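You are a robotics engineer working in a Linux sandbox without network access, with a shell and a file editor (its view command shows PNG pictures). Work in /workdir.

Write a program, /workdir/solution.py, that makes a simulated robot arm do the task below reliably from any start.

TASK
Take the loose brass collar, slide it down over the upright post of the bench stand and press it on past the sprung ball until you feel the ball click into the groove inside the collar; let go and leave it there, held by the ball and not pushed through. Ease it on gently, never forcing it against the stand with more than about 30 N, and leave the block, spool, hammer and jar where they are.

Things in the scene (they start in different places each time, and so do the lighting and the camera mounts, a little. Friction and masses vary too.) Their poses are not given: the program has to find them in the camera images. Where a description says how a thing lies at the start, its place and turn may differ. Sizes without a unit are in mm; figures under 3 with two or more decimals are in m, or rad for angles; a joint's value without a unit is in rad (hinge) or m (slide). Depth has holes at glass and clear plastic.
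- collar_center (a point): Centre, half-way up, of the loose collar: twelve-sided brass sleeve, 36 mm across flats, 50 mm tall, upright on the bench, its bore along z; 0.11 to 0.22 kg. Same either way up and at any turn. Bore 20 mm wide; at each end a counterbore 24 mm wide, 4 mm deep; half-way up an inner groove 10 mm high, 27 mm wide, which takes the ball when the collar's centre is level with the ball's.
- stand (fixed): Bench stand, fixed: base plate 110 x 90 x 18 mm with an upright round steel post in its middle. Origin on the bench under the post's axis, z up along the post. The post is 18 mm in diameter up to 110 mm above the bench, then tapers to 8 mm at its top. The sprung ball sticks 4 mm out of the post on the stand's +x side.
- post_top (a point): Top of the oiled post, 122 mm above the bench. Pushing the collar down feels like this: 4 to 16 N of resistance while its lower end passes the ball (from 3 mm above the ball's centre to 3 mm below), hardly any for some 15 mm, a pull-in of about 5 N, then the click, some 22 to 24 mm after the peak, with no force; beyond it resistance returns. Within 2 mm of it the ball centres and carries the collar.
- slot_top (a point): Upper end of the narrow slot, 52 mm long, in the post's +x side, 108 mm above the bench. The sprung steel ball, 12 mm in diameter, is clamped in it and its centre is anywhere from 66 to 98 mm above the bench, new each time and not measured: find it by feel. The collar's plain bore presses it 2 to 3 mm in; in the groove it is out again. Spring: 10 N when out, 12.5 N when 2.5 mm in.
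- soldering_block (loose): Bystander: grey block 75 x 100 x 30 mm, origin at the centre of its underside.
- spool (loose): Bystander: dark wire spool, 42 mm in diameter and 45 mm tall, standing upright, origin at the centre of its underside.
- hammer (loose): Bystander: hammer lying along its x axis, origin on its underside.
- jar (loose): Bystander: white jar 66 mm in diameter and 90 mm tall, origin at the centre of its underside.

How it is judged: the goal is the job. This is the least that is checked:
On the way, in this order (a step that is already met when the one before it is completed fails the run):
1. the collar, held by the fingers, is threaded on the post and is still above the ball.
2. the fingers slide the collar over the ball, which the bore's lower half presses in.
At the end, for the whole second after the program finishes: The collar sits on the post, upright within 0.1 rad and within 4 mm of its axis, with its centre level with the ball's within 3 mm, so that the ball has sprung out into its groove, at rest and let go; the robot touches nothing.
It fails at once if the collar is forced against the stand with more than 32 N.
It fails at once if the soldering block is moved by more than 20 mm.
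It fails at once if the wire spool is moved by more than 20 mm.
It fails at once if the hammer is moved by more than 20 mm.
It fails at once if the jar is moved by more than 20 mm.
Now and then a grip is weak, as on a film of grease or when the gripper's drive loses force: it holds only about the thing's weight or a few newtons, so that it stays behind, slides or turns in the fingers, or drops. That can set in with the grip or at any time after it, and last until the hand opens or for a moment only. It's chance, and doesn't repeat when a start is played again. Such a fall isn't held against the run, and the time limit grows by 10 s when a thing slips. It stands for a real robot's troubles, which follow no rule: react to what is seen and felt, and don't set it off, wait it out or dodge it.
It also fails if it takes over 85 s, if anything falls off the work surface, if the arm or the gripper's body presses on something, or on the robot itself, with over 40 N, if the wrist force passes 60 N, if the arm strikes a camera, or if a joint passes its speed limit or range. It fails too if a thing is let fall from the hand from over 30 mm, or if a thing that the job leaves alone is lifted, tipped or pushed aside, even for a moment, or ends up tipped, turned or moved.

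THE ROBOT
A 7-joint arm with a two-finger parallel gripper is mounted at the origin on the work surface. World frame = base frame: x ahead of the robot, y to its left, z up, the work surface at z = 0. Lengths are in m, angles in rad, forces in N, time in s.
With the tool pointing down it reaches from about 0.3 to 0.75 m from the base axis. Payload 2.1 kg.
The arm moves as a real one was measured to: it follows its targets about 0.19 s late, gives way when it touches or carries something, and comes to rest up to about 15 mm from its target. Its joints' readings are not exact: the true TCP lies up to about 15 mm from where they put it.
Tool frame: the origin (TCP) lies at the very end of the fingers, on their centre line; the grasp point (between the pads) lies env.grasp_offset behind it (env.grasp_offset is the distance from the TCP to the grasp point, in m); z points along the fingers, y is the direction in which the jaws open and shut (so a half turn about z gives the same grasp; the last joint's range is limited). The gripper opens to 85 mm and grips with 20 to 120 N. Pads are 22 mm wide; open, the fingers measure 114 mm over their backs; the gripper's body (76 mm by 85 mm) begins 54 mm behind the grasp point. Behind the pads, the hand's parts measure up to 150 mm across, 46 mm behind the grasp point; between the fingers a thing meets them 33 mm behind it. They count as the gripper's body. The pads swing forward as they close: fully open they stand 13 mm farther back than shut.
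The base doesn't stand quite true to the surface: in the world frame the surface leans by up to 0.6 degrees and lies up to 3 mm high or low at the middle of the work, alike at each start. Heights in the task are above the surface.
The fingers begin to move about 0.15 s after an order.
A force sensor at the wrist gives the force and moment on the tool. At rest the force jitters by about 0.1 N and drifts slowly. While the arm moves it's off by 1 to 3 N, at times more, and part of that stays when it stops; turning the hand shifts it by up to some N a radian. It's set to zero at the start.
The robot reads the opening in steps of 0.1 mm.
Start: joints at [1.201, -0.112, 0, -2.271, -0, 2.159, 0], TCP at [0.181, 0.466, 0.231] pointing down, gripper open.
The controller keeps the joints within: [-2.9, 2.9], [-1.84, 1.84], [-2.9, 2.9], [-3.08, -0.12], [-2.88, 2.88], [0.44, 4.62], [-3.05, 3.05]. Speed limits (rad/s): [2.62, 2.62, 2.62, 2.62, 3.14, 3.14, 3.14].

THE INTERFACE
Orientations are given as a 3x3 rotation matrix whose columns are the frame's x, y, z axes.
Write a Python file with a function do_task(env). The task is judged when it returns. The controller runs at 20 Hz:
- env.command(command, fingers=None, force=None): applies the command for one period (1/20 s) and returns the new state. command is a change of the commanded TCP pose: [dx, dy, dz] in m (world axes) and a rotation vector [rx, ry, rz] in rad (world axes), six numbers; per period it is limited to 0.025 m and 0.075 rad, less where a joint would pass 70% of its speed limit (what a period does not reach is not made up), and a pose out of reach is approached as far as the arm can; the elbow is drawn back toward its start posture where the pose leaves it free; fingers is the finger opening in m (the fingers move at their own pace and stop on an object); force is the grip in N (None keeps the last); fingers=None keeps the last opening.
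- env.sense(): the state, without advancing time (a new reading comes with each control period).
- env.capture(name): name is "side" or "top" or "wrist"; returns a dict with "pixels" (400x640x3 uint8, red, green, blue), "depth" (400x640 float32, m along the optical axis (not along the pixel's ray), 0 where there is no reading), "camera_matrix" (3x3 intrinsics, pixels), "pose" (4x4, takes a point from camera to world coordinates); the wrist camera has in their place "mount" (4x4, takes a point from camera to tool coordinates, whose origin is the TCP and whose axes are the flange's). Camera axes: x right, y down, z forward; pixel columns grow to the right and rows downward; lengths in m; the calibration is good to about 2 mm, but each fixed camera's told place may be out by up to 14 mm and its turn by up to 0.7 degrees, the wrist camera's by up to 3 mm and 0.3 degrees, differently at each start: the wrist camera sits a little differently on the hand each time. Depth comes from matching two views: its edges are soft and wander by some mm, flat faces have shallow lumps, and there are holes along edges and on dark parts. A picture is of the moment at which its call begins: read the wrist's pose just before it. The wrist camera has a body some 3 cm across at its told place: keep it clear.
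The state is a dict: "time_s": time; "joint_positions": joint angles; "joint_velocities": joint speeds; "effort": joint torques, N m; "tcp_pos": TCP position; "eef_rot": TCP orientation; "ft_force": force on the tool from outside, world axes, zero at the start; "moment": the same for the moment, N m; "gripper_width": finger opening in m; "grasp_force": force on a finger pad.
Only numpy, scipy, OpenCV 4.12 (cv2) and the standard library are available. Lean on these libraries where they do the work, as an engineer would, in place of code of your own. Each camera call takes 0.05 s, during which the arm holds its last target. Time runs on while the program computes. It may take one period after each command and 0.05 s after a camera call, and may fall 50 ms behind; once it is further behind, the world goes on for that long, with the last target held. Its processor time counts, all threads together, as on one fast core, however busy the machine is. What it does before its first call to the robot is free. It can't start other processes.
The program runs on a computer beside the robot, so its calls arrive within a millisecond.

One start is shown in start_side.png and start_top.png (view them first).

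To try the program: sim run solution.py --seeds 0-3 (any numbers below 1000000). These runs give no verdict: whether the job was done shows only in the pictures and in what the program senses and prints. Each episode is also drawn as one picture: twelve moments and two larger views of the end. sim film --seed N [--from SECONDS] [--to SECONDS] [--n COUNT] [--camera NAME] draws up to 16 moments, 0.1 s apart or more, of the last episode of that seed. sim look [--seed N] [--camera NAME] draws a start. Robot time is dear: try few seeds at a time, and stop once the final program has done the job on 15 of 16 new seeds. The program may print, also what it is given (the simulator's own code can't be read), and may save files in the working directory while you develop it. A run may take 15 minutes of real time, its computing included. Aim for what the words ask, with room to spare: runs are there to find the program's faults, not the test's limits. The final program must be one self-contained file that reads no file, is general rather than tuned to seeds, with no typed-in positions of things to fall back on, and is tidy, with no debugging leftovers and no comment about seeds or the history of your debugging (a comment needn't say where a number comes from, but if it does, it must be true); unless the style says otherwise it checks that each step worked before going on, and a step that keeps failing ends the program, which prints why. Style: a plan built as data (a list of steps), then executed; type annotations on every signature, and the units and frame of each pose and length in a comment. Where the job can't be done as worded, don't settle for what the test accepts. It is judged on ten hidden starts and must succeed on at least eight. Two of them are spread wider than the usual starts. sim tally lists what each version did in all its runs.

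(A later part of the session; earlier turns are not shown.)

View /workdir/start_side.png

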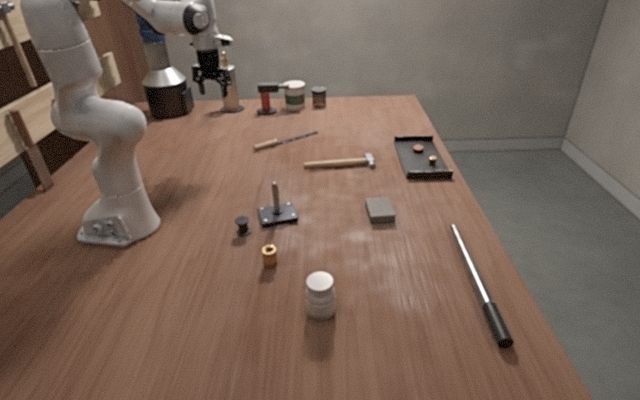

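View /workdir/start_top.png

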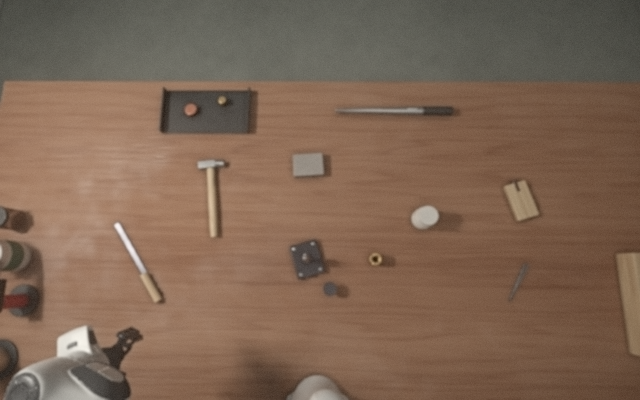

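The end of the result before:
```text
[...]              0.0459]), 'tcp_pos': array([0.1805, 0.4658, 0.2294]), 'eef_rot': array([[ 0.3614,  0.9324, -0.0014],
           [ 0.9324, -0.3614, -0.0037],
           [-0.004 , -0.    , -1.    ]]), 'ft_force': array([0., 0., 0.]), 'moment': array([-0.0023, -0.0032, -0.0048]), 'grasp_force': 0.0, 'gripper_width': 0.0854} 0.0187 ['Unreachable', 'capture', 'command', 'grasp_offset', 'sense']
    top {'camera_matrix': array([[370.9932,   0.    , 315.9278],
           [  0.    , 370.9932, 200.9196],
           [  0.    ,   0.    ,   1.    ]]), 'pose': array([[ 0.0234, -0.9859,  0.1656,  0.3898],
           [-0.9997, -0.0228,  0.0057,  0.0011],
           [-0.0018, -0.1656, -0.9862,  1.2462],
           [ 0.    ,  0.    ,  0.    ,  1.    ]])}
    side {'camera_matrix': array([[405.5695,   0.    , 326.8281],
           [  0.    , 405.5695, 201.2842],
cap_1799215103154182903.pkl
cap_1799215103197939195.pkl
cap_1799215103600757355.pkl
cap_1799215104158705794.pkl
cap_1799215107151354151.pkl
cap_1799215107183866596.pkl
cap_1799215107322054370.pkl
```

```bash
cd /workdir; cat > v.py <<'E'
import pickle,glob,cv2,numpy as np
def cloud(c,T):
    K=c['camera_matrix'];z=c['depth'];v,u=np.mgrid[:400,:640]
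    P=np.stack([(u-K[0,2])/K[0,0]*z,(v-K[1,2])/K[1,1]*z,z],-1)
    return P@T[:3,:3].T+T[:3,3]
if __name__=='__main__':
  rows=[]
  for f in sorted(glob.glob('d/cap*'))[:4]:
    d=pickle.load(open(f,'rb'));r=[]
    for n,sl in(('top',np.s_[130:320,190:460]),('side',np.s_[140:330,180:450])):
        c=d[n];P=cloud(c,c['pose'])
        h=cv2.applyColorMap(np.clip((P[...,2]+.02)/.15*255,0,255).astype('u1'),cv2.COLORMAP_TURBO);h[c['depth']==0]=0
        r+= [c['pixels'][...,::-1][sl],h[sl]]
    rows.append(np.hstack(r))
  cv2.imwrite('m.png',cv2.resize(np.vstack(rows),None,fx=1.7,fy=1.7,interpolation=cv2.INTER_NEAREST))
E
python3 v.py
```

View /workdir/m.png

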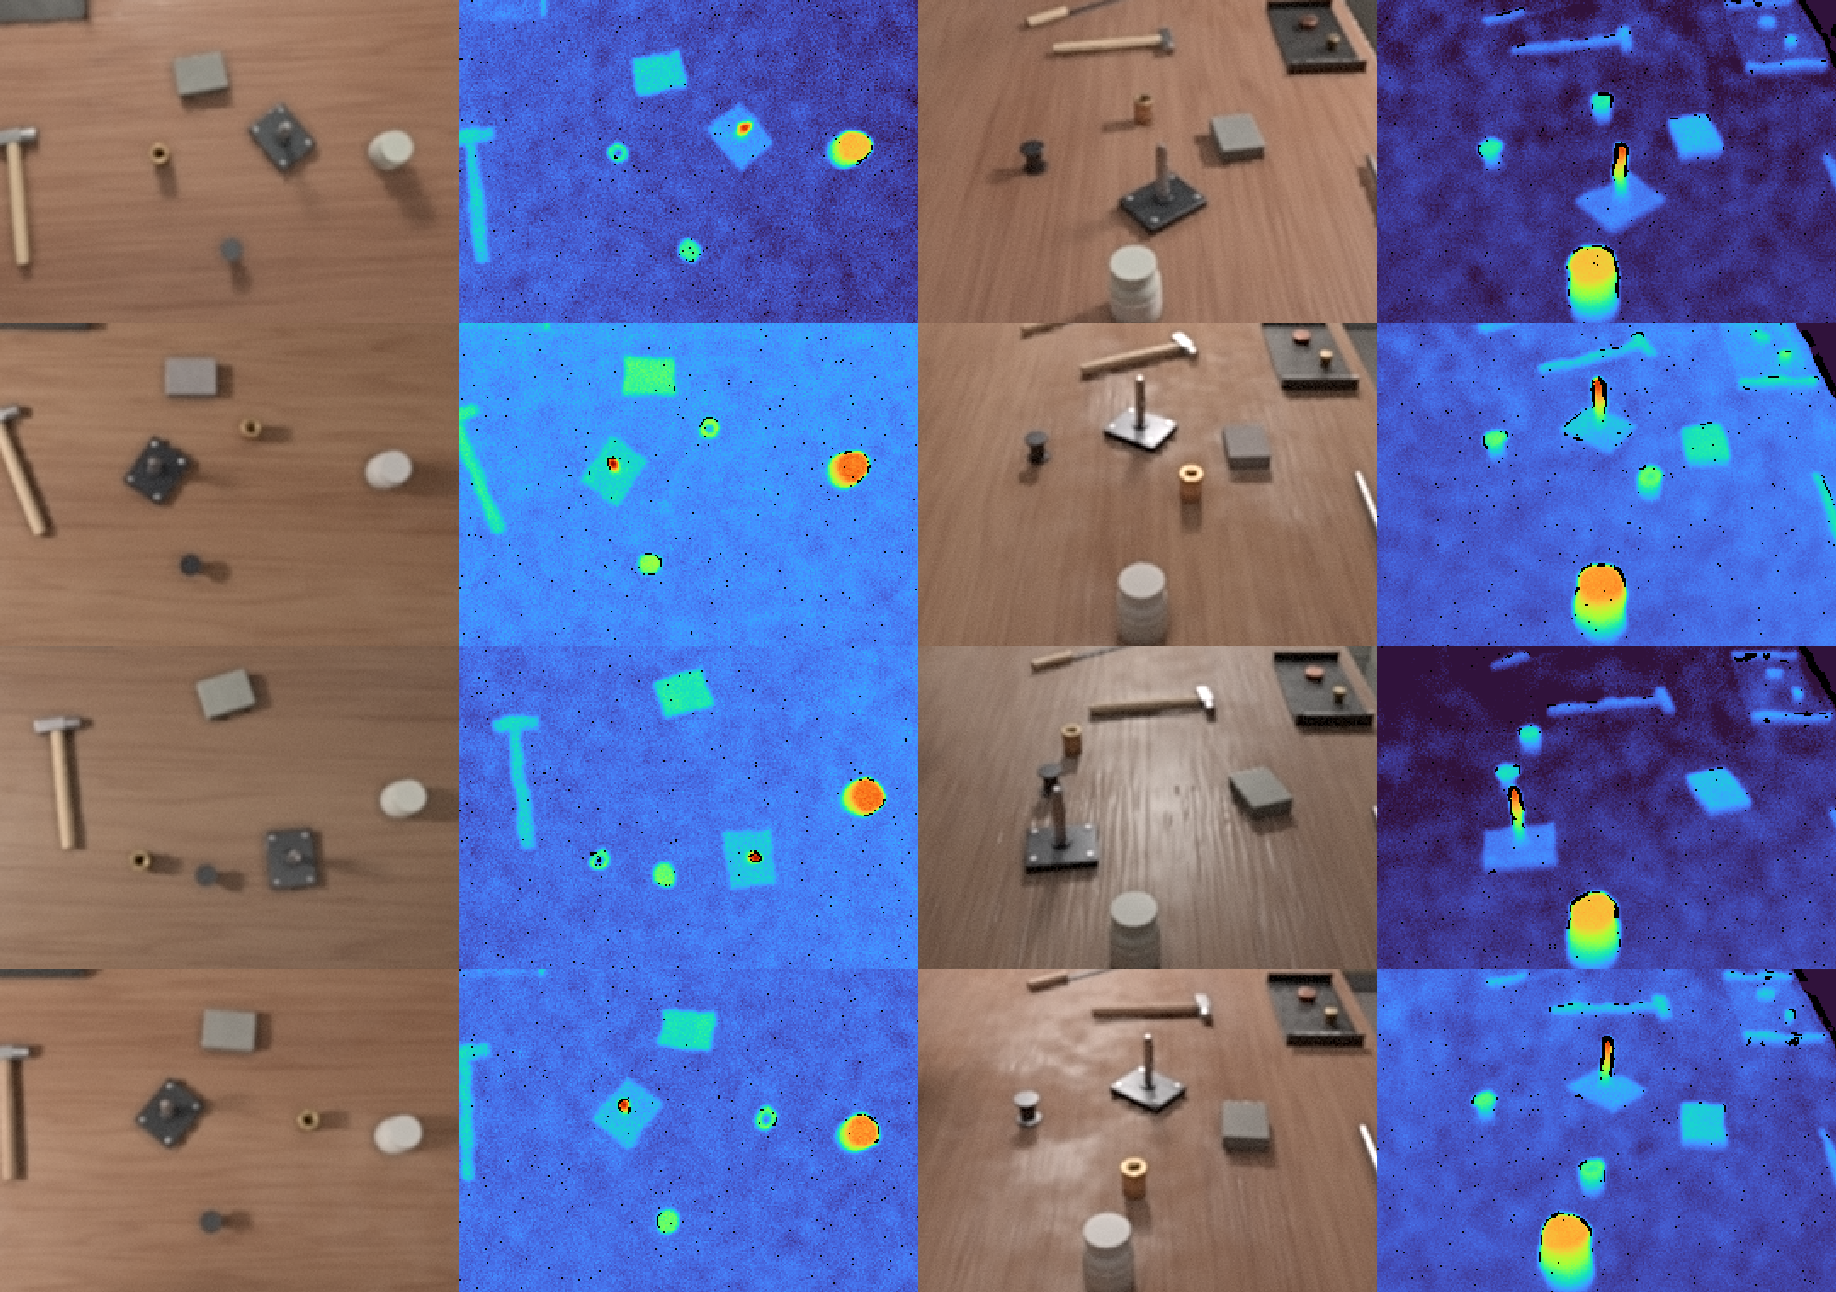

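```bash
cd /workdir; cat > coarse.py <<'E'
import pickle,glob,cv2,numpy as np
from v import cloud
def blobs(c):
    P=cloud(c,c['pose']);r=np.hypot(P[...,0],P[...,1])
    ok=(c['depth']>0)&(r>.2)&(r<.85)&(P[...,0]>.15)&(np.abs(P[...,2])<.2)
    Q=P[ok][::7];A=np.c_[Q[:,:2],np.ones(len(Q))];k=np.abs(Q[:,2]-np.median(Q[:,2]))<.02
    for t in(.008,.005,.004):
        w=np.linalg.lstsq(A[k],Q[k,2],rcond=None)[0];k=np.abs(A@w-Q[:,2])<t
    H=P[...,2]-P[...,:2]@w[:2]-w[2]
    m=cv2.morphologyEx((ok&(H>.010)).astype('u1'),cv2.MORPH_CLOSE,np.ones((3,3)))
    n,L=cv2.connectedComponents(m);out=[]
    for i in range(1,n):
        k=(L==i)&ok
        if k.sum()<25: continue
        h=H[k];top=np.percentile(h,90);t=k&(H>.7*top)
        rect=cv2.minAreaRect(P[k][:,:2].astype('f4'))
        out.append(dict(n=k.sum(),xy=P[t][:,:2].mean(0),top=top,mx=h.max(),size=np.sort(rect[1]),ctr=np.array(rect[0]),rgb=c['pixels'][t].mean(0)))
    return w,out
if __name__=='__main__':
  np.set_printoptions(precision=3,suppress=True)
  for f in sorted(glob.glob('d/cap*')):
    w,o=blobs(pickle.load(open(f,'rb'))['top']);print(w)
    for b in o: print('  ',b['n'],b['xy'],'%.3f %.3f'%(b['top'],b['mx']),b['size'],b['rgb'].round())
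E
python3 coarse.py
```

```text
[ 0.001  0.01  -0.007]
   686 [0.706 0.039] 0.033 0.038 [0.085 0.108] [149. 144. 134.]
   815 [ 0.578 -0.117] 0.035 0.122 [0.093 0.111] [94. 91. 89.]
   68 [ 0.565 -0.626] 0.021 0.024 [0.018 0.047] [180. 152. 123.]
   844 [0.504 0.402] 0.027 0.033 [0.086 0.269] [181. 160. 137.]
   499 [ 0.534 -0.317] 0.090 0.096 [0.074 0.096] [184. 180. 167.]
   128 [0.549 0.123] 0.041 0.046 [0.041 0.042] [157. 126.  96.]
   157 [ 0.359 -0.007] 0.046 0.049 [0.042 0.046] [94. 89. 86.]
   235 [0.319 0.552] 0.025 0.030 [0.028 0.102] [179. 153. 124.]
[0.008 0.003 0.004]
   697 [0.762 0.042] 0.032 0.037 [0.084 0.11 ] [145. 135. 130.]
   819 [0.592 0.387] 0.027 0.034 [0.091 0.265] [191. 169. 148.]
   120 [ 0.656 -0.079] 0.043 0.047 [0.038 0.046] [138. 108.  79.]
   818 [0.571 0.106] 0.023 0.118 [0.091 0.113] [65. 61. 61.]
   473 [ 0.575 -0.34 ] 0.089 0.096 [0.073 0.096] [180. 172. 166.]
   148 [0.394 0.033] 0.046 0.048 [0.038 0.045] [64. 56. 53.]
   263 [0.341 0.537] 0.024 0.029 [0.028 0.11 ] [184. 155. 127.]
[ 0.002 -0.008  0.001]
   724 [ 0.745 -0.007] 0.032 0.038 [0.088 0.107] [144. 140. 130.]
   832 [0.585 0.313] 0.027 0.032 [0.089 0.267] [181. 159. 138.]
   510 [ 0.539 -0.347] 0.092 0.097 [0.079 0.092] [180. 175. 164.]
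   873 [ 0.423 -0.14 ] 0.022 0.120 [0.095 0.109] [82. 79. 78.]
   121 [0.412 0.145] 0.041 0.049 [0.038 0.044] [138. 114.  86.]
   187 [0.387 0.022] 0.046 0.049 [0.046 0.049] [82. 75. 71.]
   223 [0.328 0.525] 0.024 0.029 [0.028 0.103] [199. 174. 146.]
   39 [0.193 0.478] 0.128 0.171 [0.043 0.1  ] [116.  91.  74.]
[ 0.001  0.002 -0.001]
   737 [ 0.74  -0.042] 0.032 0.038 [0.084 0.117] [144. 137. 128.]
   847 [0.618 0.39 ] 0.026 0.033 [0.101 0.271] [170. 145. 127.]
   888 [0.573 0.082] 0.023 0.120 [0.105 0.114] [76. 72. 69.]
   163 [ 0.562 -0.186] 0.044 0.050 [0.039 0.053] [146. 118.  88.]
   494 [ 0.527 -0.35 ] 0.092 0.098 [0.075 0.09 ] [190. 184. 176.]
   184 [0.373 0.001] 0.047 0.050 [0.045 0.05 ] [86. 76. 70.]
   298 [0.342 0.538] 0.026 0.030 [0.032 0.113] [191. 160. 137.]
[ 0.003  0.    -0.013]
   682 [0.735 0.023] 0.033 0.038 [0.086 0.106] [140. 133. 126.]
   154 [0.632 0.059] 0.044 0.052 [0.045 0.051] [147. 122.  91.]
   793 [0.52  0.371] 0.027 0.031 [0.088 0.267] [176. 158. 141.]
   913 [ 0.467 -0.237] 0.024 0.119 [0.096 0.115] [63. 61. 60.]
   495 [ 0.482 -0.355] 0.091 0.096 [0.074 0.093] [180. 175. 169.]
   164 [ 0.392 -0.012] 0.047 0.050 [0.044 0.046] [61. 55. 51.]
   277 [0.331 0.537] 0.025 0.029 [0.03  0.108] [165. 143. 118.]
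   63 [0.22  0.637] 0.120 0.198 [0.082 0.148] [116.  95.  80.]
[-0.001  0.001 -0.009]
   683 [0.722 0.039] 0.033 0.038 [0.087 0.112] [134. 124. 118.]
   766 [0.555 0.423] 0.026 0.031 [0.097 0.268] [173. 150. 132.]
   863 [0.535 0.255] 0.029 0.115 [0.094 0.114] [87. 81. 77.]
   132 [ 0.58  -0.063] 0.042 0.046 [0.042 0.043] [136. 110.  82.]
   30 [ 0.549 -0.642] 0.021 0.024 [0.01  0.026] [147. 121.  98.]
   498 [ 0.493 -0.362] 0.090 0.095 [0.076 0.092] [174. 168. 160.]
   230 [0.328 0.538] 0.024 0.028 [0.025 0.114] [179. 152. 127.]
   151 [0.368 0.029] 0.043 0.047 [0.043 0.044] [77. 71. 65.]
   38 [0.192 0.489] 0.146 0.196 [0.041 0.112] [101.  76.  60.]
[ 0.005 -0.009  0.001]
   742 [0.687 0.057] 0.033 0.038 [0.087 0.108] [151. 140. 131.]
   771 [0.541 0.396] 0.026 0.032 [0.093 0.258] [199. 173. 151.]
   854 [0.534 0.134] 0.025 0.121 [0.093 0.108] [81. 71. 67.]
   134 [ 0.553 -0.158] 0.043 0.047 [0.039 0.045] [107.  84.  61.]
   489 [ 0.494 -0.379] 0.092 0.096 [0.074 0.092] [170. 162. 154.]
   174 [0.388 0.   ] 0.045 0.051 [0.043 0.047] [80. 67. 61.]
   266 [0.322 0.53 ] 0.023 0.028 [0.029 0.108] [201. 171. 143.]
   25 [0.205 0.48 ] 0.163 0.190 [0.035 0.099] [149. 120.  99.]
[ 0.012 -0.001 -0.003]
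   771 [0.613 0.323] 0.026 0.034 [0.087 0.266] [174. 150. 130.]
   736 [ 0.684 -0.021] 0.032 0.037 [0.084 0.111] [145. 138. 131.]
   135 [0.558 0.128] 0.042 0.048 [0.038 0.05 ] [146. 120.  90.]
   926 [ 0.445 -0.062] 0.023 0.117 [0.095 0.108] [73. 70. 70.]
   572 [ 0.502 -0.417] 0.090 0.094 [0.074 0.102] [184. 177. 172.]
   222 [0.325 0.529] 0.025 0.030 [0.027 0.1  ] [200. 172. 146.]
   153 [0.383 0.05 ] 0.046 0.048 [0.038 0.046] [78. 70. 68.]
```

```bash
cd /workdir; cat > ex1.py <<'E'
import sys; sys.path.insert(0,'/workdir')
import pickle, numpy as np, time, cv2
from scipy.spatial.transform import Rotation as Ro
def cloud(c,T):
    K=c['camera_matrix'];z=c['depth'];v,u=np.mgrid[:400,:640]
    P=np.stack([(u-K[0,2])/K[0,0]*z,(v-K[1,2])/K[1,1]*z,z],-1)
    return P@T[:3,:3].T+T[:3,3]
#BLOBS
def down(y): return np.array([[np.cos(y),np.sin(y),0],[np.sin(y),-np.cos(y),0],[0,0,-1]])
def do_task(env):
    np.set_printoptions(precision=4,suppress=True)
    log=[];caps=[];s=env.sense();tp=s['tcp_pos'].copy();tR=s['eef_rot'].copy()
    def cmd(p,R,f=None,F=None):
        nonlocal s,tp,tR
        s=env.command(np.r_[p-tp,Ro.from_matrix(R@tR.T).as_rotvec()],f,F);tp=p.copy();tR=R.copy();log.append(dict(s,tp=tp,tR=tR))
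    def wait(n,f=None,F=None):
        for _ in range(n): cmd(tp,tR,f,F)
    def move(p,R,T):
        p0,R0=tp.copy(),tR.copy();r=Ro.from_matrix(R@R0.T).as_rotvec();n=int(T*20)
        for i in range(1,n+1):
            u=i/n;u=u*u*(3-2*u);cmd(p0+u*(p-p0),Ro.from_rotvec(u*r).as_matrix()@R0)
    def go(p,R,T,n=20):
        p=np.array(p);move(p,R,T);wait(10);print('t',s['time_s'],'err',s['tcp_pos']-p,Ro.from_matrix(s['eef_rot']@R.T).as_rotvec())
        for i in range(n): cmd(tp+.12*(p-s['tcp_pos']),Ro.from_rotvec(.12*Ro.from_matrix(R@s['eef_rot'].T).as_rotvec()).as_matrix()@tR)
        wait(4);print('   ->',s['tcp_pos']-p,Ro.from_matrix(s['eef_rot']@R.T).as_rotvec(),'off',tp-p,'F',s['ft_force'])
    def cap():
        st=env.sense();c=env.capture('wrist');T=np.eye(4);T[:3,:3]=st['eef_rot'];T[:3,3]=st['tcp_pos'];c['pose']=T@c['mount'];c['s']=st;caps.append(c);return c
    try:
        w,o=blobs(env.capture('top'))
        st=[b for b in o if b['mx']>.1 and b['top']<.06][0]['ctr'].astype(float)
        co=max([b for b in o if .036<b['top']<.055 and b['size'][1]<.07],key=lambda b:b['rgb'][0]-b['rgb'][2])['xy']
        print(st,co)
        R=down(0.)
        go([*co,.16],R,2.5);c=cap()
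        def fc(c):
            P=cloud(c,c['pose']);d=np.linalg.norm(P[...,:2]-co,axis=-1);ok=c['depth']>0
            z0=np.median(P[ok&(d<.08)&(P[...,2]<.03)][:,2]);k=ok&(d<.045)&(np.abs(P[...,2]-z0-.05)<.004)
            (x,y),r=cv2.minEnclosingCircle(P[k][:,:2].astype('f4'));print('collar',x,y,r,z0);return np.array([x,y]),z0
        co,z0=fc(c)
        go([*co,z0+.08],R,1);co,z0=fc(cap())
        go([*co,z0+.031],R,1);cap();wait(20,0.,60);cap();print(s['gripper_width'],s['ft_force'])
        go([*co,z0+.18],R,1.5,5);cap()
        go([st[0]+.04,st[1],z0+.17],R,1.5);cap()
        go([st[0]+.025,st[1],z0+.17],R,.5);cap()
        go([st[0]+.04,st[1],z0+.17],R,.5,0)
        move(tp+[0,0,.02],R,2);move(tp-[0,0,.02],R,2);wait(10)
        move(tp+[0.01,0,0],R,2);move(tp+[0.0,0.01,0],R,2);wait(10)
    finally:
        pickle.dump((log,caps),open('/workdir/d/ex_%d.pkl'%(time.time_ns()),'wb'))
E
python3 - <<'E'
b=open('coarse.py').read();b=b[b.index('def blobs'):b.index("if __name__")]
s=open('ex1.py').read().replace('#BLOBS\n',b);open('ex1.py','w').write(s)
E
sim run ex1.py --seeds 1-2
```

```text
seed 1: ran (30.35 s)
  peaks (forces smoothed over 0.04 s; joint_speed as a share of its limit): {'wrist_N': 7.48, 'joint_speed': 0.15}
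  printed:
    [ 0.5777 -0.118 ] [0.5494 0.1225]
    t 3.05 err [-0.0041 -0.003  -0.0017] [-0.0121  0.0006  0.0148]
       -> [ 0.0008  0.0008 -0.0005] [ 0.0034 -0.0019 -0.0018] off [0.0041 0.0035 0.001 ] F [-1.0122  0.003  -0.3235]
    collar 0.5666497349739075 0.09418201446533203 0.018834013491868973 -0.0006015982305894729
    t 5.8 err [-0.004  -0.0012 -0.0022] [-0.012   0.0123 -0.0101]
       -> [ 0.0006  0.0009 -0.0007] [ 0.0041  0.0001 -0.0005] off [0.0044 0.0011 0.0041] F [-0.7444  0.196   0.0215]
    collar 0.5642743706703186 0.09411406517028809 0.019252648577094078 -0.0006084149529936023
    t 8.55 err [-0.0031  0.0003 -0.0006] [0.0015 0.0136 0.0005]
       -> [0.0008 0.0001 0.0005] [-0.0002 -0.0004 -0.    ] off [ 0.0021 -0.0003 -0.    ] F [-0.9482  0.1461  0.3023]
    0.034300000000000004 [-1.0523  0.3085  1.877 ]
    t 12.85 err [ 0.002   0.0026 -0.0089] [ 0.0117 -0.0068  0.0041]
       -> [ 0.0012  0.0013 -0.007 ] [ 0.0059 -0.0013  0.0046] off [-0.0011 -0.0015  0.0053] F [-0.6318  0.5461 -1.4365]
    t 15.35 err [-0.0026 -0.0022 -0.0058] [-0.0202 -0.0081 -0.0081]
       -> [ 0.0005  0.0003 -0.0004] [0.0019 0.0007 0.0008] off [0.0033 0.0022 0.0053] F [-1.176   0.1072 -1.8096]
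    t 17.6 err [ 0.0022  0.0014 -0.0079] [ 0.0084  0.0186 -0.0026]
       -> [-0.0012  0.0003  0.0006] [ 0.0003 -0.0008  0.0027] off [-0.0028 -0.002   0.0082] F [-0.7359 -0.0795 -1.9104]
    t 19.85 err [-0.004   0.0017 -0.0059] [ 0.0019 -0.0024  0.0087]
       -> [-0.0037  0.0017 -0.0055] [ 0.0021 -0.0032  0.0087] off [0. 0. 0.] F [-1.1605 -0.0222 -1.7374]
seed 2: ran (30.35 s)
  peaks (forces smoothed over 0.04 s; joint_speed as a share of its limit): {'wrist_N': 5.66, 'joint_speed': 0.29}
  printed:
    [0.5725 0.1057] [ 0.6563 -0.0794]
    t 3.05 err [-0.0001  0.0008 -0.0039] [-0.0026 -0.0153  0.0094]
       -> [ 0.0012 -0.0002 -0.0016] [-0.0003  0.0024 -0.0005] off [-0.0016 -0.0015  0.0056] F [-0.2929 -0.2922  0.1868]
    collar 0.6521468162536621 -0.09279758483171463 0.018412360921502113 0.0004636953301387081
    t 5.8 err [-0.002   0.0022 -0.0024] [ 0.0055  0.0121 -0.0091]
       -> [ 0.0017 -0.0004 -0.0007] [ 0.0006 -0.0016  0.0068] off [ 0.0005 -0.0017  0.0054] F [-0.1401 -0.2483  0.0284]
    collar 0.651841938495636 -0.09111138433218002 0.01916075497865677 -6.435475179447647e-05
    t 8.55 err [-0.005   0.0021 -0.0011] [0.0066 0.012  0.0058]
       -> [-0.0005  0.      0.0012] [-0.0002 -0.0007 -0.0003] off [ 0.0067 -0.0024  0.0005] F [-0.4675 -0.4044  0.2048]
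    0.0342 [-0.1958 -0.3437  0.4602]
    t 12.85 err [ 0.003   0.0021 -0.0088] [ 0.0074 -0.0116  0.0039]
       -> [ 0.0017  0.0012 -0.0069] [ 0.0047 -0.0044  0.0053] off [-0.0017 -0.0012  0.0053] F [-0.4297  0.0745 -1.4603]
    t 15.35 err [ 0.0012  0.0034 -0.0081] [0.0114 0.0226 0.0075]
       -> [-0.0012 -0.0004  0.0005] [-0.0019 -0.001  -0.0008] off [-0.0019 -0.0032  0.0081] F [ 0.1037 -0.4055 -1.7587]
    t 17.6 err [ 0.0021 -0.0005 -0.008 ] [-0.0072  0.0195  0.0031]
       -> [-0.0012 -0.0005  0.0006] [-0.0017 -0.0011 -0.0007] off [-0.0028  0.0019  0.0081] F [-0.1426 -0.1802 -1.6602]
    t 19.85 err [-0.0039 -0.0011 -0.0058] [-0.0025 -0.0024 -0.0052]
       -> [-0.0036 -0.0009 -0.0055] [-0.0026 -0.0031 -0.005 ] off [0. 0. 0.] F [-0.2555 -0.3414 -1.6788]
seed 1 drawn, picture: /workdir/pics/film_10_1.png
seed 2 drawn, picture: /workdir/pics/film_10_2.png
2 run
```

```bash
cd /workdir; cat > v2.py <<'E'
import pickle,glob,cv2,numpy as np,sys
from v import cloud
f=sorted(glob.glob('d/ex*'))[int(sys.argv[1])]
log,caps=pickle.load(open(f,'rb'));rows=[]
for c in caps:
    P=cloud(c,c['pose'])
    h=cv2.applyColorMap(np.clip((P[...,2]+.01)/.22*255,0,255).astype('u1'),cv2.COLORMAP_TURBO);h[c['depth']==0]=0
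    rows.append(np.vstack([c['pixels'][...,::-1][:,120:600],h[:,120:600]]))
rows.append(rows[0]*0)
cv2.imwrite('m.png',np.vstack([np.hstack(rows[:4]),np.hstack(rows[4:8])]))
E
python3 v2.py 0
```

View /workdir/m.png

View /workdir/pics/film_10_1.png

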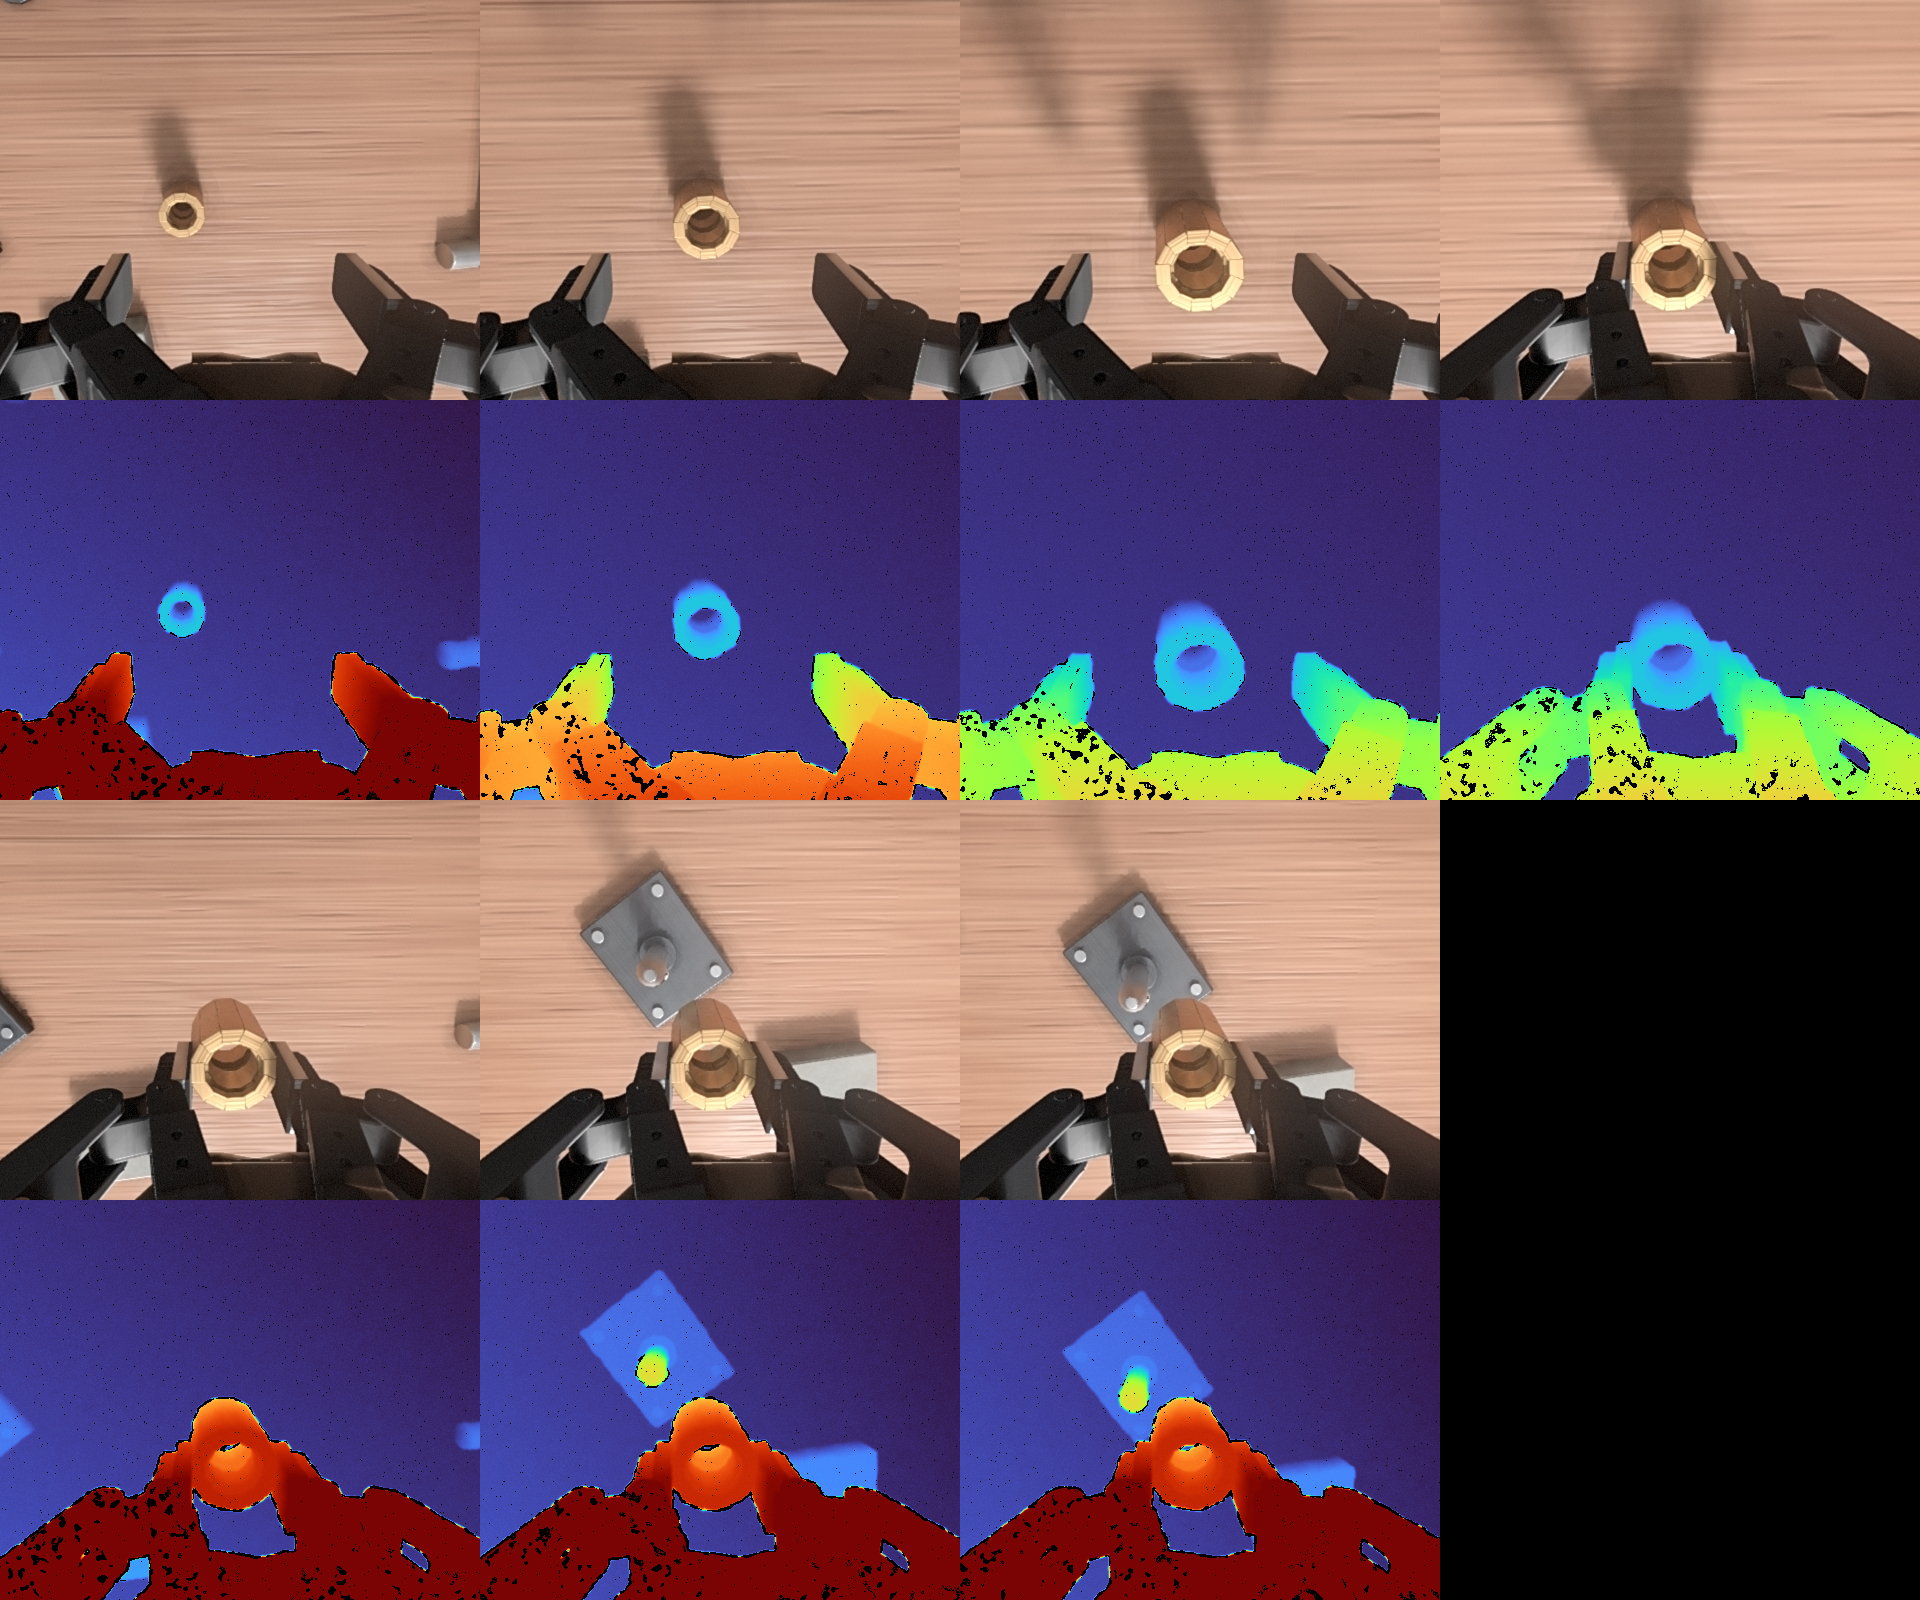

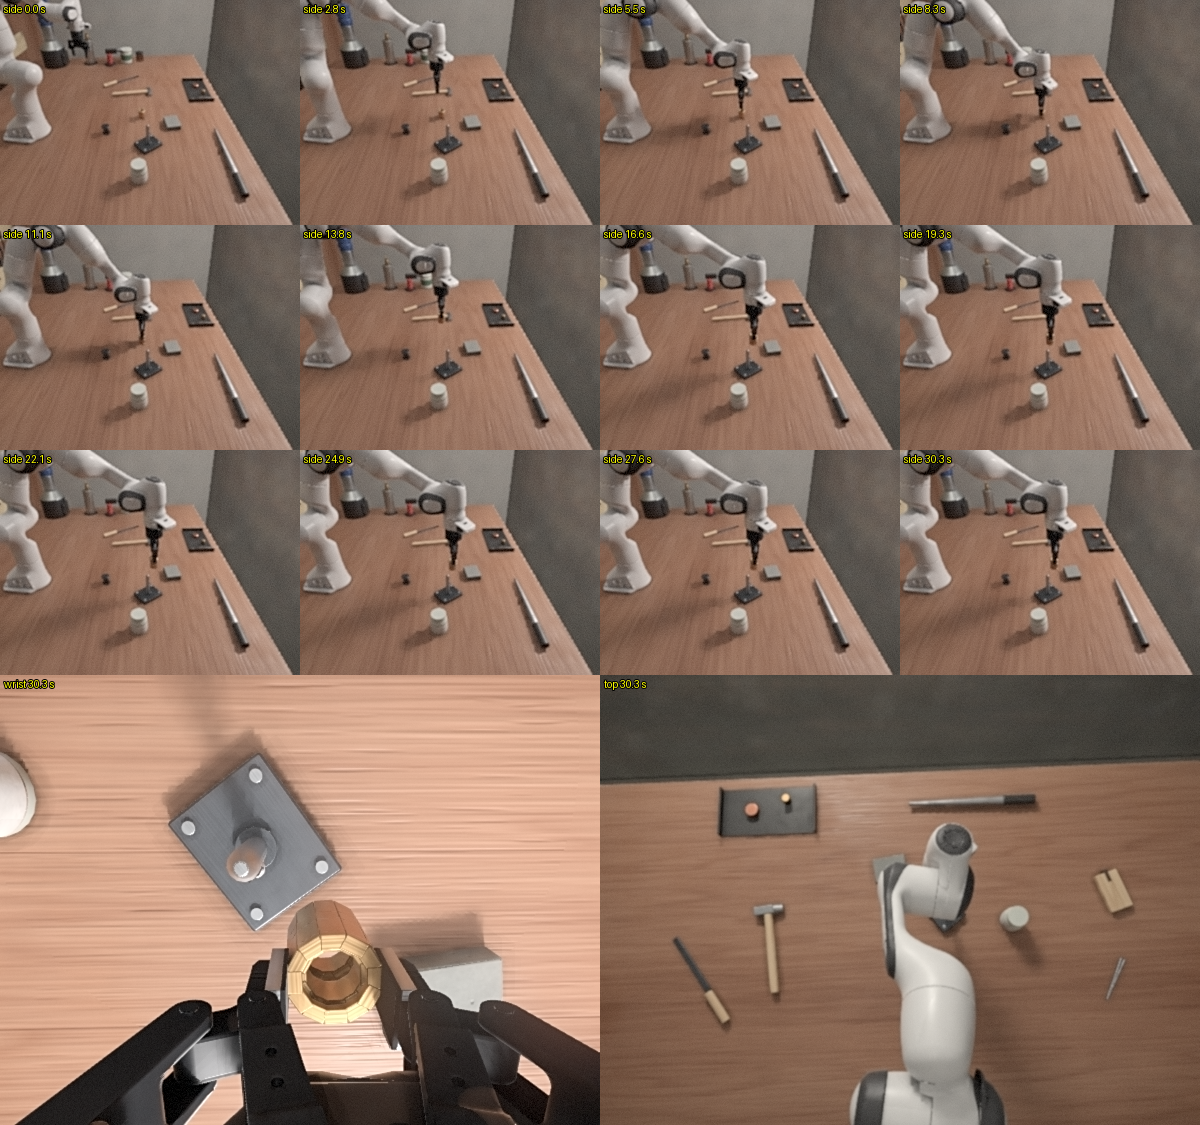

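```bash
cd /workdir; cat > a1.py <<'E'
import pickle,glob,cv2,numpy as np,sys
from v import cloud
from scipy.spatial.transform import Rotation as Ro
np.set_printoptions(precision=4,suppress=True,linewidth=200)
for f in sorted(glob.glob('d/ex*')):
    log,caps=pickle.load(open(f,'rb'))
    for i,c in enumerate(caps):
        P=cloud(c,c['pose']);ok=(c['depth']>0)&(P[...,2]<.03)
        Q=P[ok][::7];A=np.c_[Q[:,:2]-c['s']['tcp_pos'][:2],np.ones(len(Q))];k=np.ones(len(Q),bool)
        for t in(.008,.004,.002,.0015):
            w=np.linalg.lstsq(A[k],Q[k,2],rcond=None)[0];k=np.abs(A@w-Q[:,2])<t
        H=P[...,2]-(P[...,:2]-c['s']['tcp_pos'][:2])@w[:2]-w[2]
        print(i,'plane',w,np.std((A@w-Q[:,2])[k]).round(5),k.mean().round(2),'tcp',c['s']['tcp_pos'])
        Pt=cloud(c,c['mount']);k=(c['depth']>0)&(np.hypot(Pt[...,0],Pt[...,1])<.016)&(np.hypot(Pt[...,0],Pt[...,1])>.013)&(Pt[...,2]<-.01)&(Pt[...,2]>-.03)
        if k.sum()>50:
            q=Pt[k];print('   held top',np.percentile(q[:,2],[10,50,90]),np.linalg.lstsq(np.c_[q[:,:2],np.ones(len(q))],q[:,2],rcond=None)[0])
        if i>4:
            k=(c['depth']>0)&(H>.03)&(H<.128)
            top=P[k&(H>.112)];print('   post',top.mean(0),np.percentile(H[k],[90,99,100]))
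            k=(c['depth']>0)&(H>.012)&(H<.024)&(np.linalg.norm(P[...,:2]-top.mean(0)[:2],axis=-1)<.075);print('   plate',np.median(H[k]),cv2.minAreaRect(P[k][:,:2].astype('f4')*1000))
for s in log[-175::4]: print('%.2f'%s['time_s'],s['tp'],(s['tcp_pos']-s['tp'])*1000,Ro.from_matrix(s['eef_rot']@s['tR'].T).as_rotvec(),s['ft_force'],s['grasp_force'])
c=caps[-1]
cv2.imwrite('m.png',np.hstack([cv2.resize(c['pixels'][60:330,230:430,::-1],None,fx=4,fy=4,interpolation=cv2.INTER_CUBIC),cv2.resize(cv2.applyColorMap((c['depth'][60:330,230:430]*1e4%256).astype('u1'),cv2.COLORMAP_HSV),None,fx=4,fy=4,interpolation=0)]))
E
python3 a1.py
```

View /workdir/m.png

```text
0 plane [ 0.0258 -0.0168 -0.0004] 0.00065 0.85 tcp [0.5502 0.1233 0.1595]
1 plane [ 0.025  -0.0164 -0.0004] 0.00062 0.92 tcp [0.5672 0.0951 0.0787]
2 plane [ 0.0249 -0.0151 -0.0006] 0.0006 0.95 tcp [0.5651 0.0942 0.0309]
   held top [-0.0191 -0.0183 -0.016 ] [-0.0393 -0.0444 -0.018 ]
3 plane [ 0.0247 -0.0151 -0.0006] 0.0006 0.95 tcp [0.5655 0.0945 0.0313]
   held top [-0.0187 -0.0179 -0.0169] [-0.0306 -0.0085 -0.0179]
4 plane [ 0.0254 -0.0176 -0.0004] 0.00066 0.87 tcp [0.5654 0.0954 0.1724]
   held top [-0.0188 -0.0179 -0.017 ] [-0.0294 -0.0086 -0.0179]
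5 plane [ 0.0189 -0.0256 -0.    ] 0.00065 0.87 tcp [ 0.6182 -0.1176  0.169 ]
   held top [-0.0187 -0.0179 -0.0169] [-0.0256 -0.0082 -0.0178]
   post [ 0.5932 -0.1465  0.1188] [0.0911 0.1219 0.128 ]
   plate 0.017852815089752935 ((599.7557983398438, -146.66973876953125), (131.32882690429688, 90.86148071289062), 36.072200775146484)
6 plane [ 0.0189 -0.025  -0.0001] 0.00065 0.88 tcp [ 0.6015 -0.1177  0.17  ]
   held top [-0.0187 -0.0179 -0.0168] [-0.032  -0.0102 -0.0178]
   post [ 0.5923 -0.1448  0.1187] [0.0916 0.1218 0.1279]
   plate 0.017860663023911046 ((597.8612060546875, -148.71458435058594), (129.2574920654297, 96.67082214355469), 31.899118423461914)
0 plane [ 0.0182 -0.0235  0.0006] 0.00065 0.86 tcp [ 0.6576 -0.0796  0.1584]
1 plane [ 0.0183 -0.0216  0.0001] 0.00062 0.89 tcp [ 0.6538 -0.0932  0.0798]
2 plane [ 0.0188 -0.0205 -0.0002] 0.0006 0.94 tcp [ 0.6514 -0.0911  0.0322]
   held top [-0.0182 -0.0173 -0.0159] [-0.0165 -0.0401 -0.0171]
3 plane [ 0.0188 -0.0204 -0.0002] 0.0006 0.94 tcp [ 0.6528 -0.0912  0.0326]
   held top [-0.0178 -0.0169 -0.0156] [-0.0172 -0.0693 -0.0169]
4 plane [ 0.0185 -0.0225  0.0003] 0.00065 0.87 tcp [ 0.6536 -0.09    0.173 ]
   held top [-0.0177 -0.0168 -0.0154] [-0.0136 -0.0666 -0.0168]
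5 plane [ 0.0245 -0.015  -0.0001] 0.00065 0.85 tcp [0.6113 0.1053 0.1705]
   held top [-0.0177 -0.0168 -0.0156] [-0.0117 -0.0607 -0.0168]
   post [0.5777 0.0946 0.1176] [0.1213 0.1256 0.1279]
   plate 0.017772774812985507 ((586.329833984375, 99.7198715209961), (116.66893005371094, 123.32603454589844), 56.73439025878906)
6 plane [ 0.0243 -0.0145 -0.0001] 0.00065 0.85 tcp [0.5963 0.1052 0.1705]
   held top [-0.0178 -0.0169 -0.0156] [-0.0137 -0.0625 -0.0169]
   post [0.5761 0.0955 0.1181] [0.1211 0.1248 0.1279]
   plate 0.01778974816450687 ((584.1852416992188, 103.63172912597656), (119.72469329833984, 115.74995422363281), 57.22803497314453)
20.35 [0.6125 0.1057 0.1712] [-3.4994 -1.0275 -6.6386] [-0.0029 -0.0033 -0.0051] [-0.3717 -0.4324 -1.8973] 59.85003553895581
20.55 [0.6125 0.1057 0.1731] [-2.8781 -0.9458 -7.9324] [-0.0028 -0.0047 -0.0051] [-0.3035 -0.4003 -1.969 ] 59.849561602787844
20.75 [0.6125 0.1057 0.1756] [-1.7143 -0.7597 -9.2525] [-0.0025 -0.0074 -0.0051] [-0.3788 -0.0288 -1.6535] 59.85070284883591
20.95 [0.6125 0.1057 0.1784] [ -0.3468  -0.5269 -10.5755] [-0.0022 -0.0102 -0.0051] [-0.2705 -0.4106 -1.7009] 59.84981840970363
21.15 [0.6125 0.1057 0.1814] [  0.5126  -0.4074 -11.6553] [-0.0023 -0.0103 -0.0051] [-0.6192 -0.376  -1.7294] 59.8503696927753
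21.35 [0.6125 0.1057 0.1843] [  1.3405  -0.2881 -12.4037] [-0.0026 -0.0098 -0.0051] [-0.3636 -0.1269 -1.6902] 59.84958906073075
21.55 [0.6125 0.1057 0.1868] [  2.1223  -0.1712 -12.8725] [-0.0028 -0.0094 -0.0051] [-0.2007 -0.2982 -1.7754] 59.848673076492105
21.75 [0.6125 0.1057 0.1887] [  2.7865  -0.0692 -12.9964] [-0.003  -0.0091 -0.0051] [-0.4867 -0.4733 -1.518 ] 59.84884147135858
21.95 [0.6125 0.1057 0.1898] [  3.1386  -0.0259 -12.5255] [-0.0032 -0.0089 -0.0051] [-0.1017 -0.7713 -1.7087] 59.84880661477973
22.15 [0.6125 0.1057 0.1898] [  3.1949  -0.0259 -11.4349] [-0.0033 -0.0091 -0.0051] [-0.2397 -0.4077 -1.363 ] 59.84919095124724
22.35 [0.6125 0.1057 0.1887] [  3.1819  -0.0487 -10.2008] [-0.0034 -0.0091 -0.0051] [-0.1878 -0.2914 -1.6427] 59.85014752398229
22.55 [0.6125 0.1057 0.1868] [ 3.1867 -0.0791 -8.2963] [-0.0035 -0.0091 -0.0052] [-0.152  -0.4413 -1.8405] 59.84970833514808
22.75 [0.6125 0.1057 0.1843] [ 3.1915 -0.1055 -5.7789] [-0.0036 -0.0091 -0.0052] [-0.2289 -0.3734 -1.689 ] 59.84913246220003
22.95 [0.6125 0.1057 0.1814] [ 3.1884 -0.1285 -2.9182] [-0.0037 -0.0091 -0.0052] [-0.0954 -0.2391 -1.6333] 59.84964027520277
23.15 [0.6125 0.1057 0.1784] [ 2.3493 -0.3129 -0.8596] [-0.0042 -0.0072 -0.0052] [-0.4567 -0.5944 -1.1154] 59.84882451152089
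23.35 [0.6125 0.1057 0.1756] [ 0.8914 -0.5671 -0.4409] [-0.005  -0.0025 -0.0052] [-0.1768 -0.1445 -1.3304] 59.84709944786118
23.55 [0.6125 0.1057 0.1731] [-0.1918 -0.7728 -0.7308] [-0.0058  0.0022 -0.0052] [-0.1566 -0.4616 -1.4836] 59.846745664430046
23.75 [0.6125 0.1057 0.1712] [-0.9849 -0.9318 -1.1524] [-0.0065  0.0061 -0.0052] [ 0.0485 -0.1205 -1.2044] 59.84596635484081
23.95 [0.6125 0.1057 0.1701] [-1.5529 -1.0211 -1.7431] [-0.007   0.0088 -0.0052] [-0.333  -0.3708 -1.2833] 59.84532441714123
24.15 [0.6125 0.1057 0.1699] [-1.8415 -1.0855 -2.4926] [-0.0073  0.0103 -0.0052] [-0.0784 -0.176  -1.3717] 59.84572027578224
24.35 [0.6125 0.1057 0.1699] [-1.8719 -1.0957 -2.6203] [-0.0074  0.0105 -0.0052] [-0.1421 -0.3345 -1.2005] 59.84499037544538
24.55 [0.6125 0.1057 0.1699] [-1.8669 -1.0927 -2.6096] [-0.0074  0.0105 -0.0052] [ 0.0225 -0.193  -1.2986] 59.844555697463875
24.75 [0.6128 0.1057 0.1699] [-2.1553 -1.1044 -2.6185] [-0.0074  0.0105 -0.0052] [-0.1458 -0.2399 -1.2643] 59.84600595326242
24.95 [0.6135 0.1057 0.1699] [-2.9015 -1.1533 -2.6179] [-0.0075  0.0105 -0.0053] [ 0.0858 -0.1236 -1.1722] 59.844718510476014
25.15 [0.6146 0.1057 0.1699] [-4.0265 -1.3012 -2.7223] [-0.0076  0.0106 -0.0055] [-0.0476 -0.1104 -1.5363] 59.845336069620316
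25.35 [0.616  0.1057 0.1699] [-5.4347 -1.5069 -3.0267] [-0.0077  0.0111 -0.0058] [-0.3249 -0.3652 -1.7246] 59.84551847138164
25.55 [0.6175 0.1057 0.1699] [-6.983  -1.7358 -3.4233] [-0.0079  0.0117 -0.0061] [-0.4599 -0.4015 -1.3952] 59.84517756330206
25.75 [0.619  0.1057 0.1699] [-8.52   -1.9644 -3.8183] [-0.0081  0.0123 -0.0064] [-0.3714 -0.4343 -1.3404] 59.845741244312194
25.95 [0.6203 0.1057 0.1699] [-9.0288 -2.0238 -3.9137] [-0.0081  0.0117 -0.0068] [-0.2496 -0.298  -1.5612] 59.84663583463657
26.15 [0.6214 0.1057 0.1699] [-8.5618 -1.9513 -3.9361] [-0.0079  0.0104 -0.0071] [-0.3094 -0.4082 -1.7147] 59.84608880822179
26.35 [0.6222 0.1057 0.1699] [-7.9306 -1.8617 -4.0985] [-0.0077  0.0094 -0.0073] [-0.4229 -0.4476 -1.7926] 59.84538929782957
26.55 [0.6225 0.1057 0.1699] [-7.2315 -1.7837 -4.2143] [-0.0076  0.0087 -0.0075] [-0.5066 -0.6975 -1.8877] 59.84566105107774
26.75 [0.6225 0.106  0.1699] [-6.7925 -2.0152 -4.267 ] [-0.0075  0.0084 -0.0075] [-0.5573 -0.8679 -1.5435] 59.84500851802977
26.95 [0.6225 0.1068 0.1699] [-6.6877 -2.7343 -4.255 ] [-0.0075  0.0082 -0.0075] [-0.6997 -0.8267 -1.6096] 59.845801424180536
27.15 [0.6225 0.1079 0.1699] [-6.6492 -3.2979 -4.2184] [-0.0075  0.0081 -0.0066] [-0.4788 -0.6871 -1.8705] 59.845872436853824
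27.35 [0.6225 0.1092 0.1699] [-6.6163 -3.5784 -4.2219] [-0.0074  0.0079 -0.0049] [-0.6552 -0.3709 -1.8592] 59.845895412739765
27.55 [0.6225 0.1107 0.1699] [-6.5553 -3.7896 -4.2427] [-0.0074  0.0077 -0.003 ] [-0.5553 -0.6811 -1.5225] 59.84625301763117
27.75 [0.6225 0.1122 0.1699] [-6.4672 -3.957  -4.2565] [-0.0073  0.0074 -0.0009] [-0.3018 -0.0436 -1.5259] 59.84594946886659
27.95 [0.6225 0.1136 0.1699] [-6.382  -3.9913 -4.2845] [-0.0073  0.0072  0.0011] [-0.3959 -0.1974 -1.6146] 59.846123236517315
28.15 [0.6225 0.1147 0.1699] [-6.2963 -3.8886 -4.303 ] [-0.0072  0.0069  0.003 ] [-0.2602 -0.4013 -1.6611] 59.84612082401895
28.35 [0.6225 0.1154 0.1699] [-6.2097 -3.661  -4.3158] [-0.0072  0.0067  0.0046] [-0.2805 -0.5104 -1.2995] 59.845496516074945
28.55 [0.6225 0.1157 0.1699] [-6.1553 -3.2756 -4.3285] [-0.0071  0.0066  0.0056] [-0.217  -0.4507 -1.4573] 59.84580084842605
28.75 [0.6225 0.1157 0.1699] [-6.1137 -3.0424 -4.343 ] [-0.0071  0.0065  0.0059] [-0.0552 -0.4525 -1.5836] 59.84578490228159
28.95 [0.6225 0.1157 0.1699] [-6.0984 -3.0289 -4.3421] [-0.0071  0.0065  0.006 ] [-0.0931 -0.6007 -1.4332] 59.845829828726664
```

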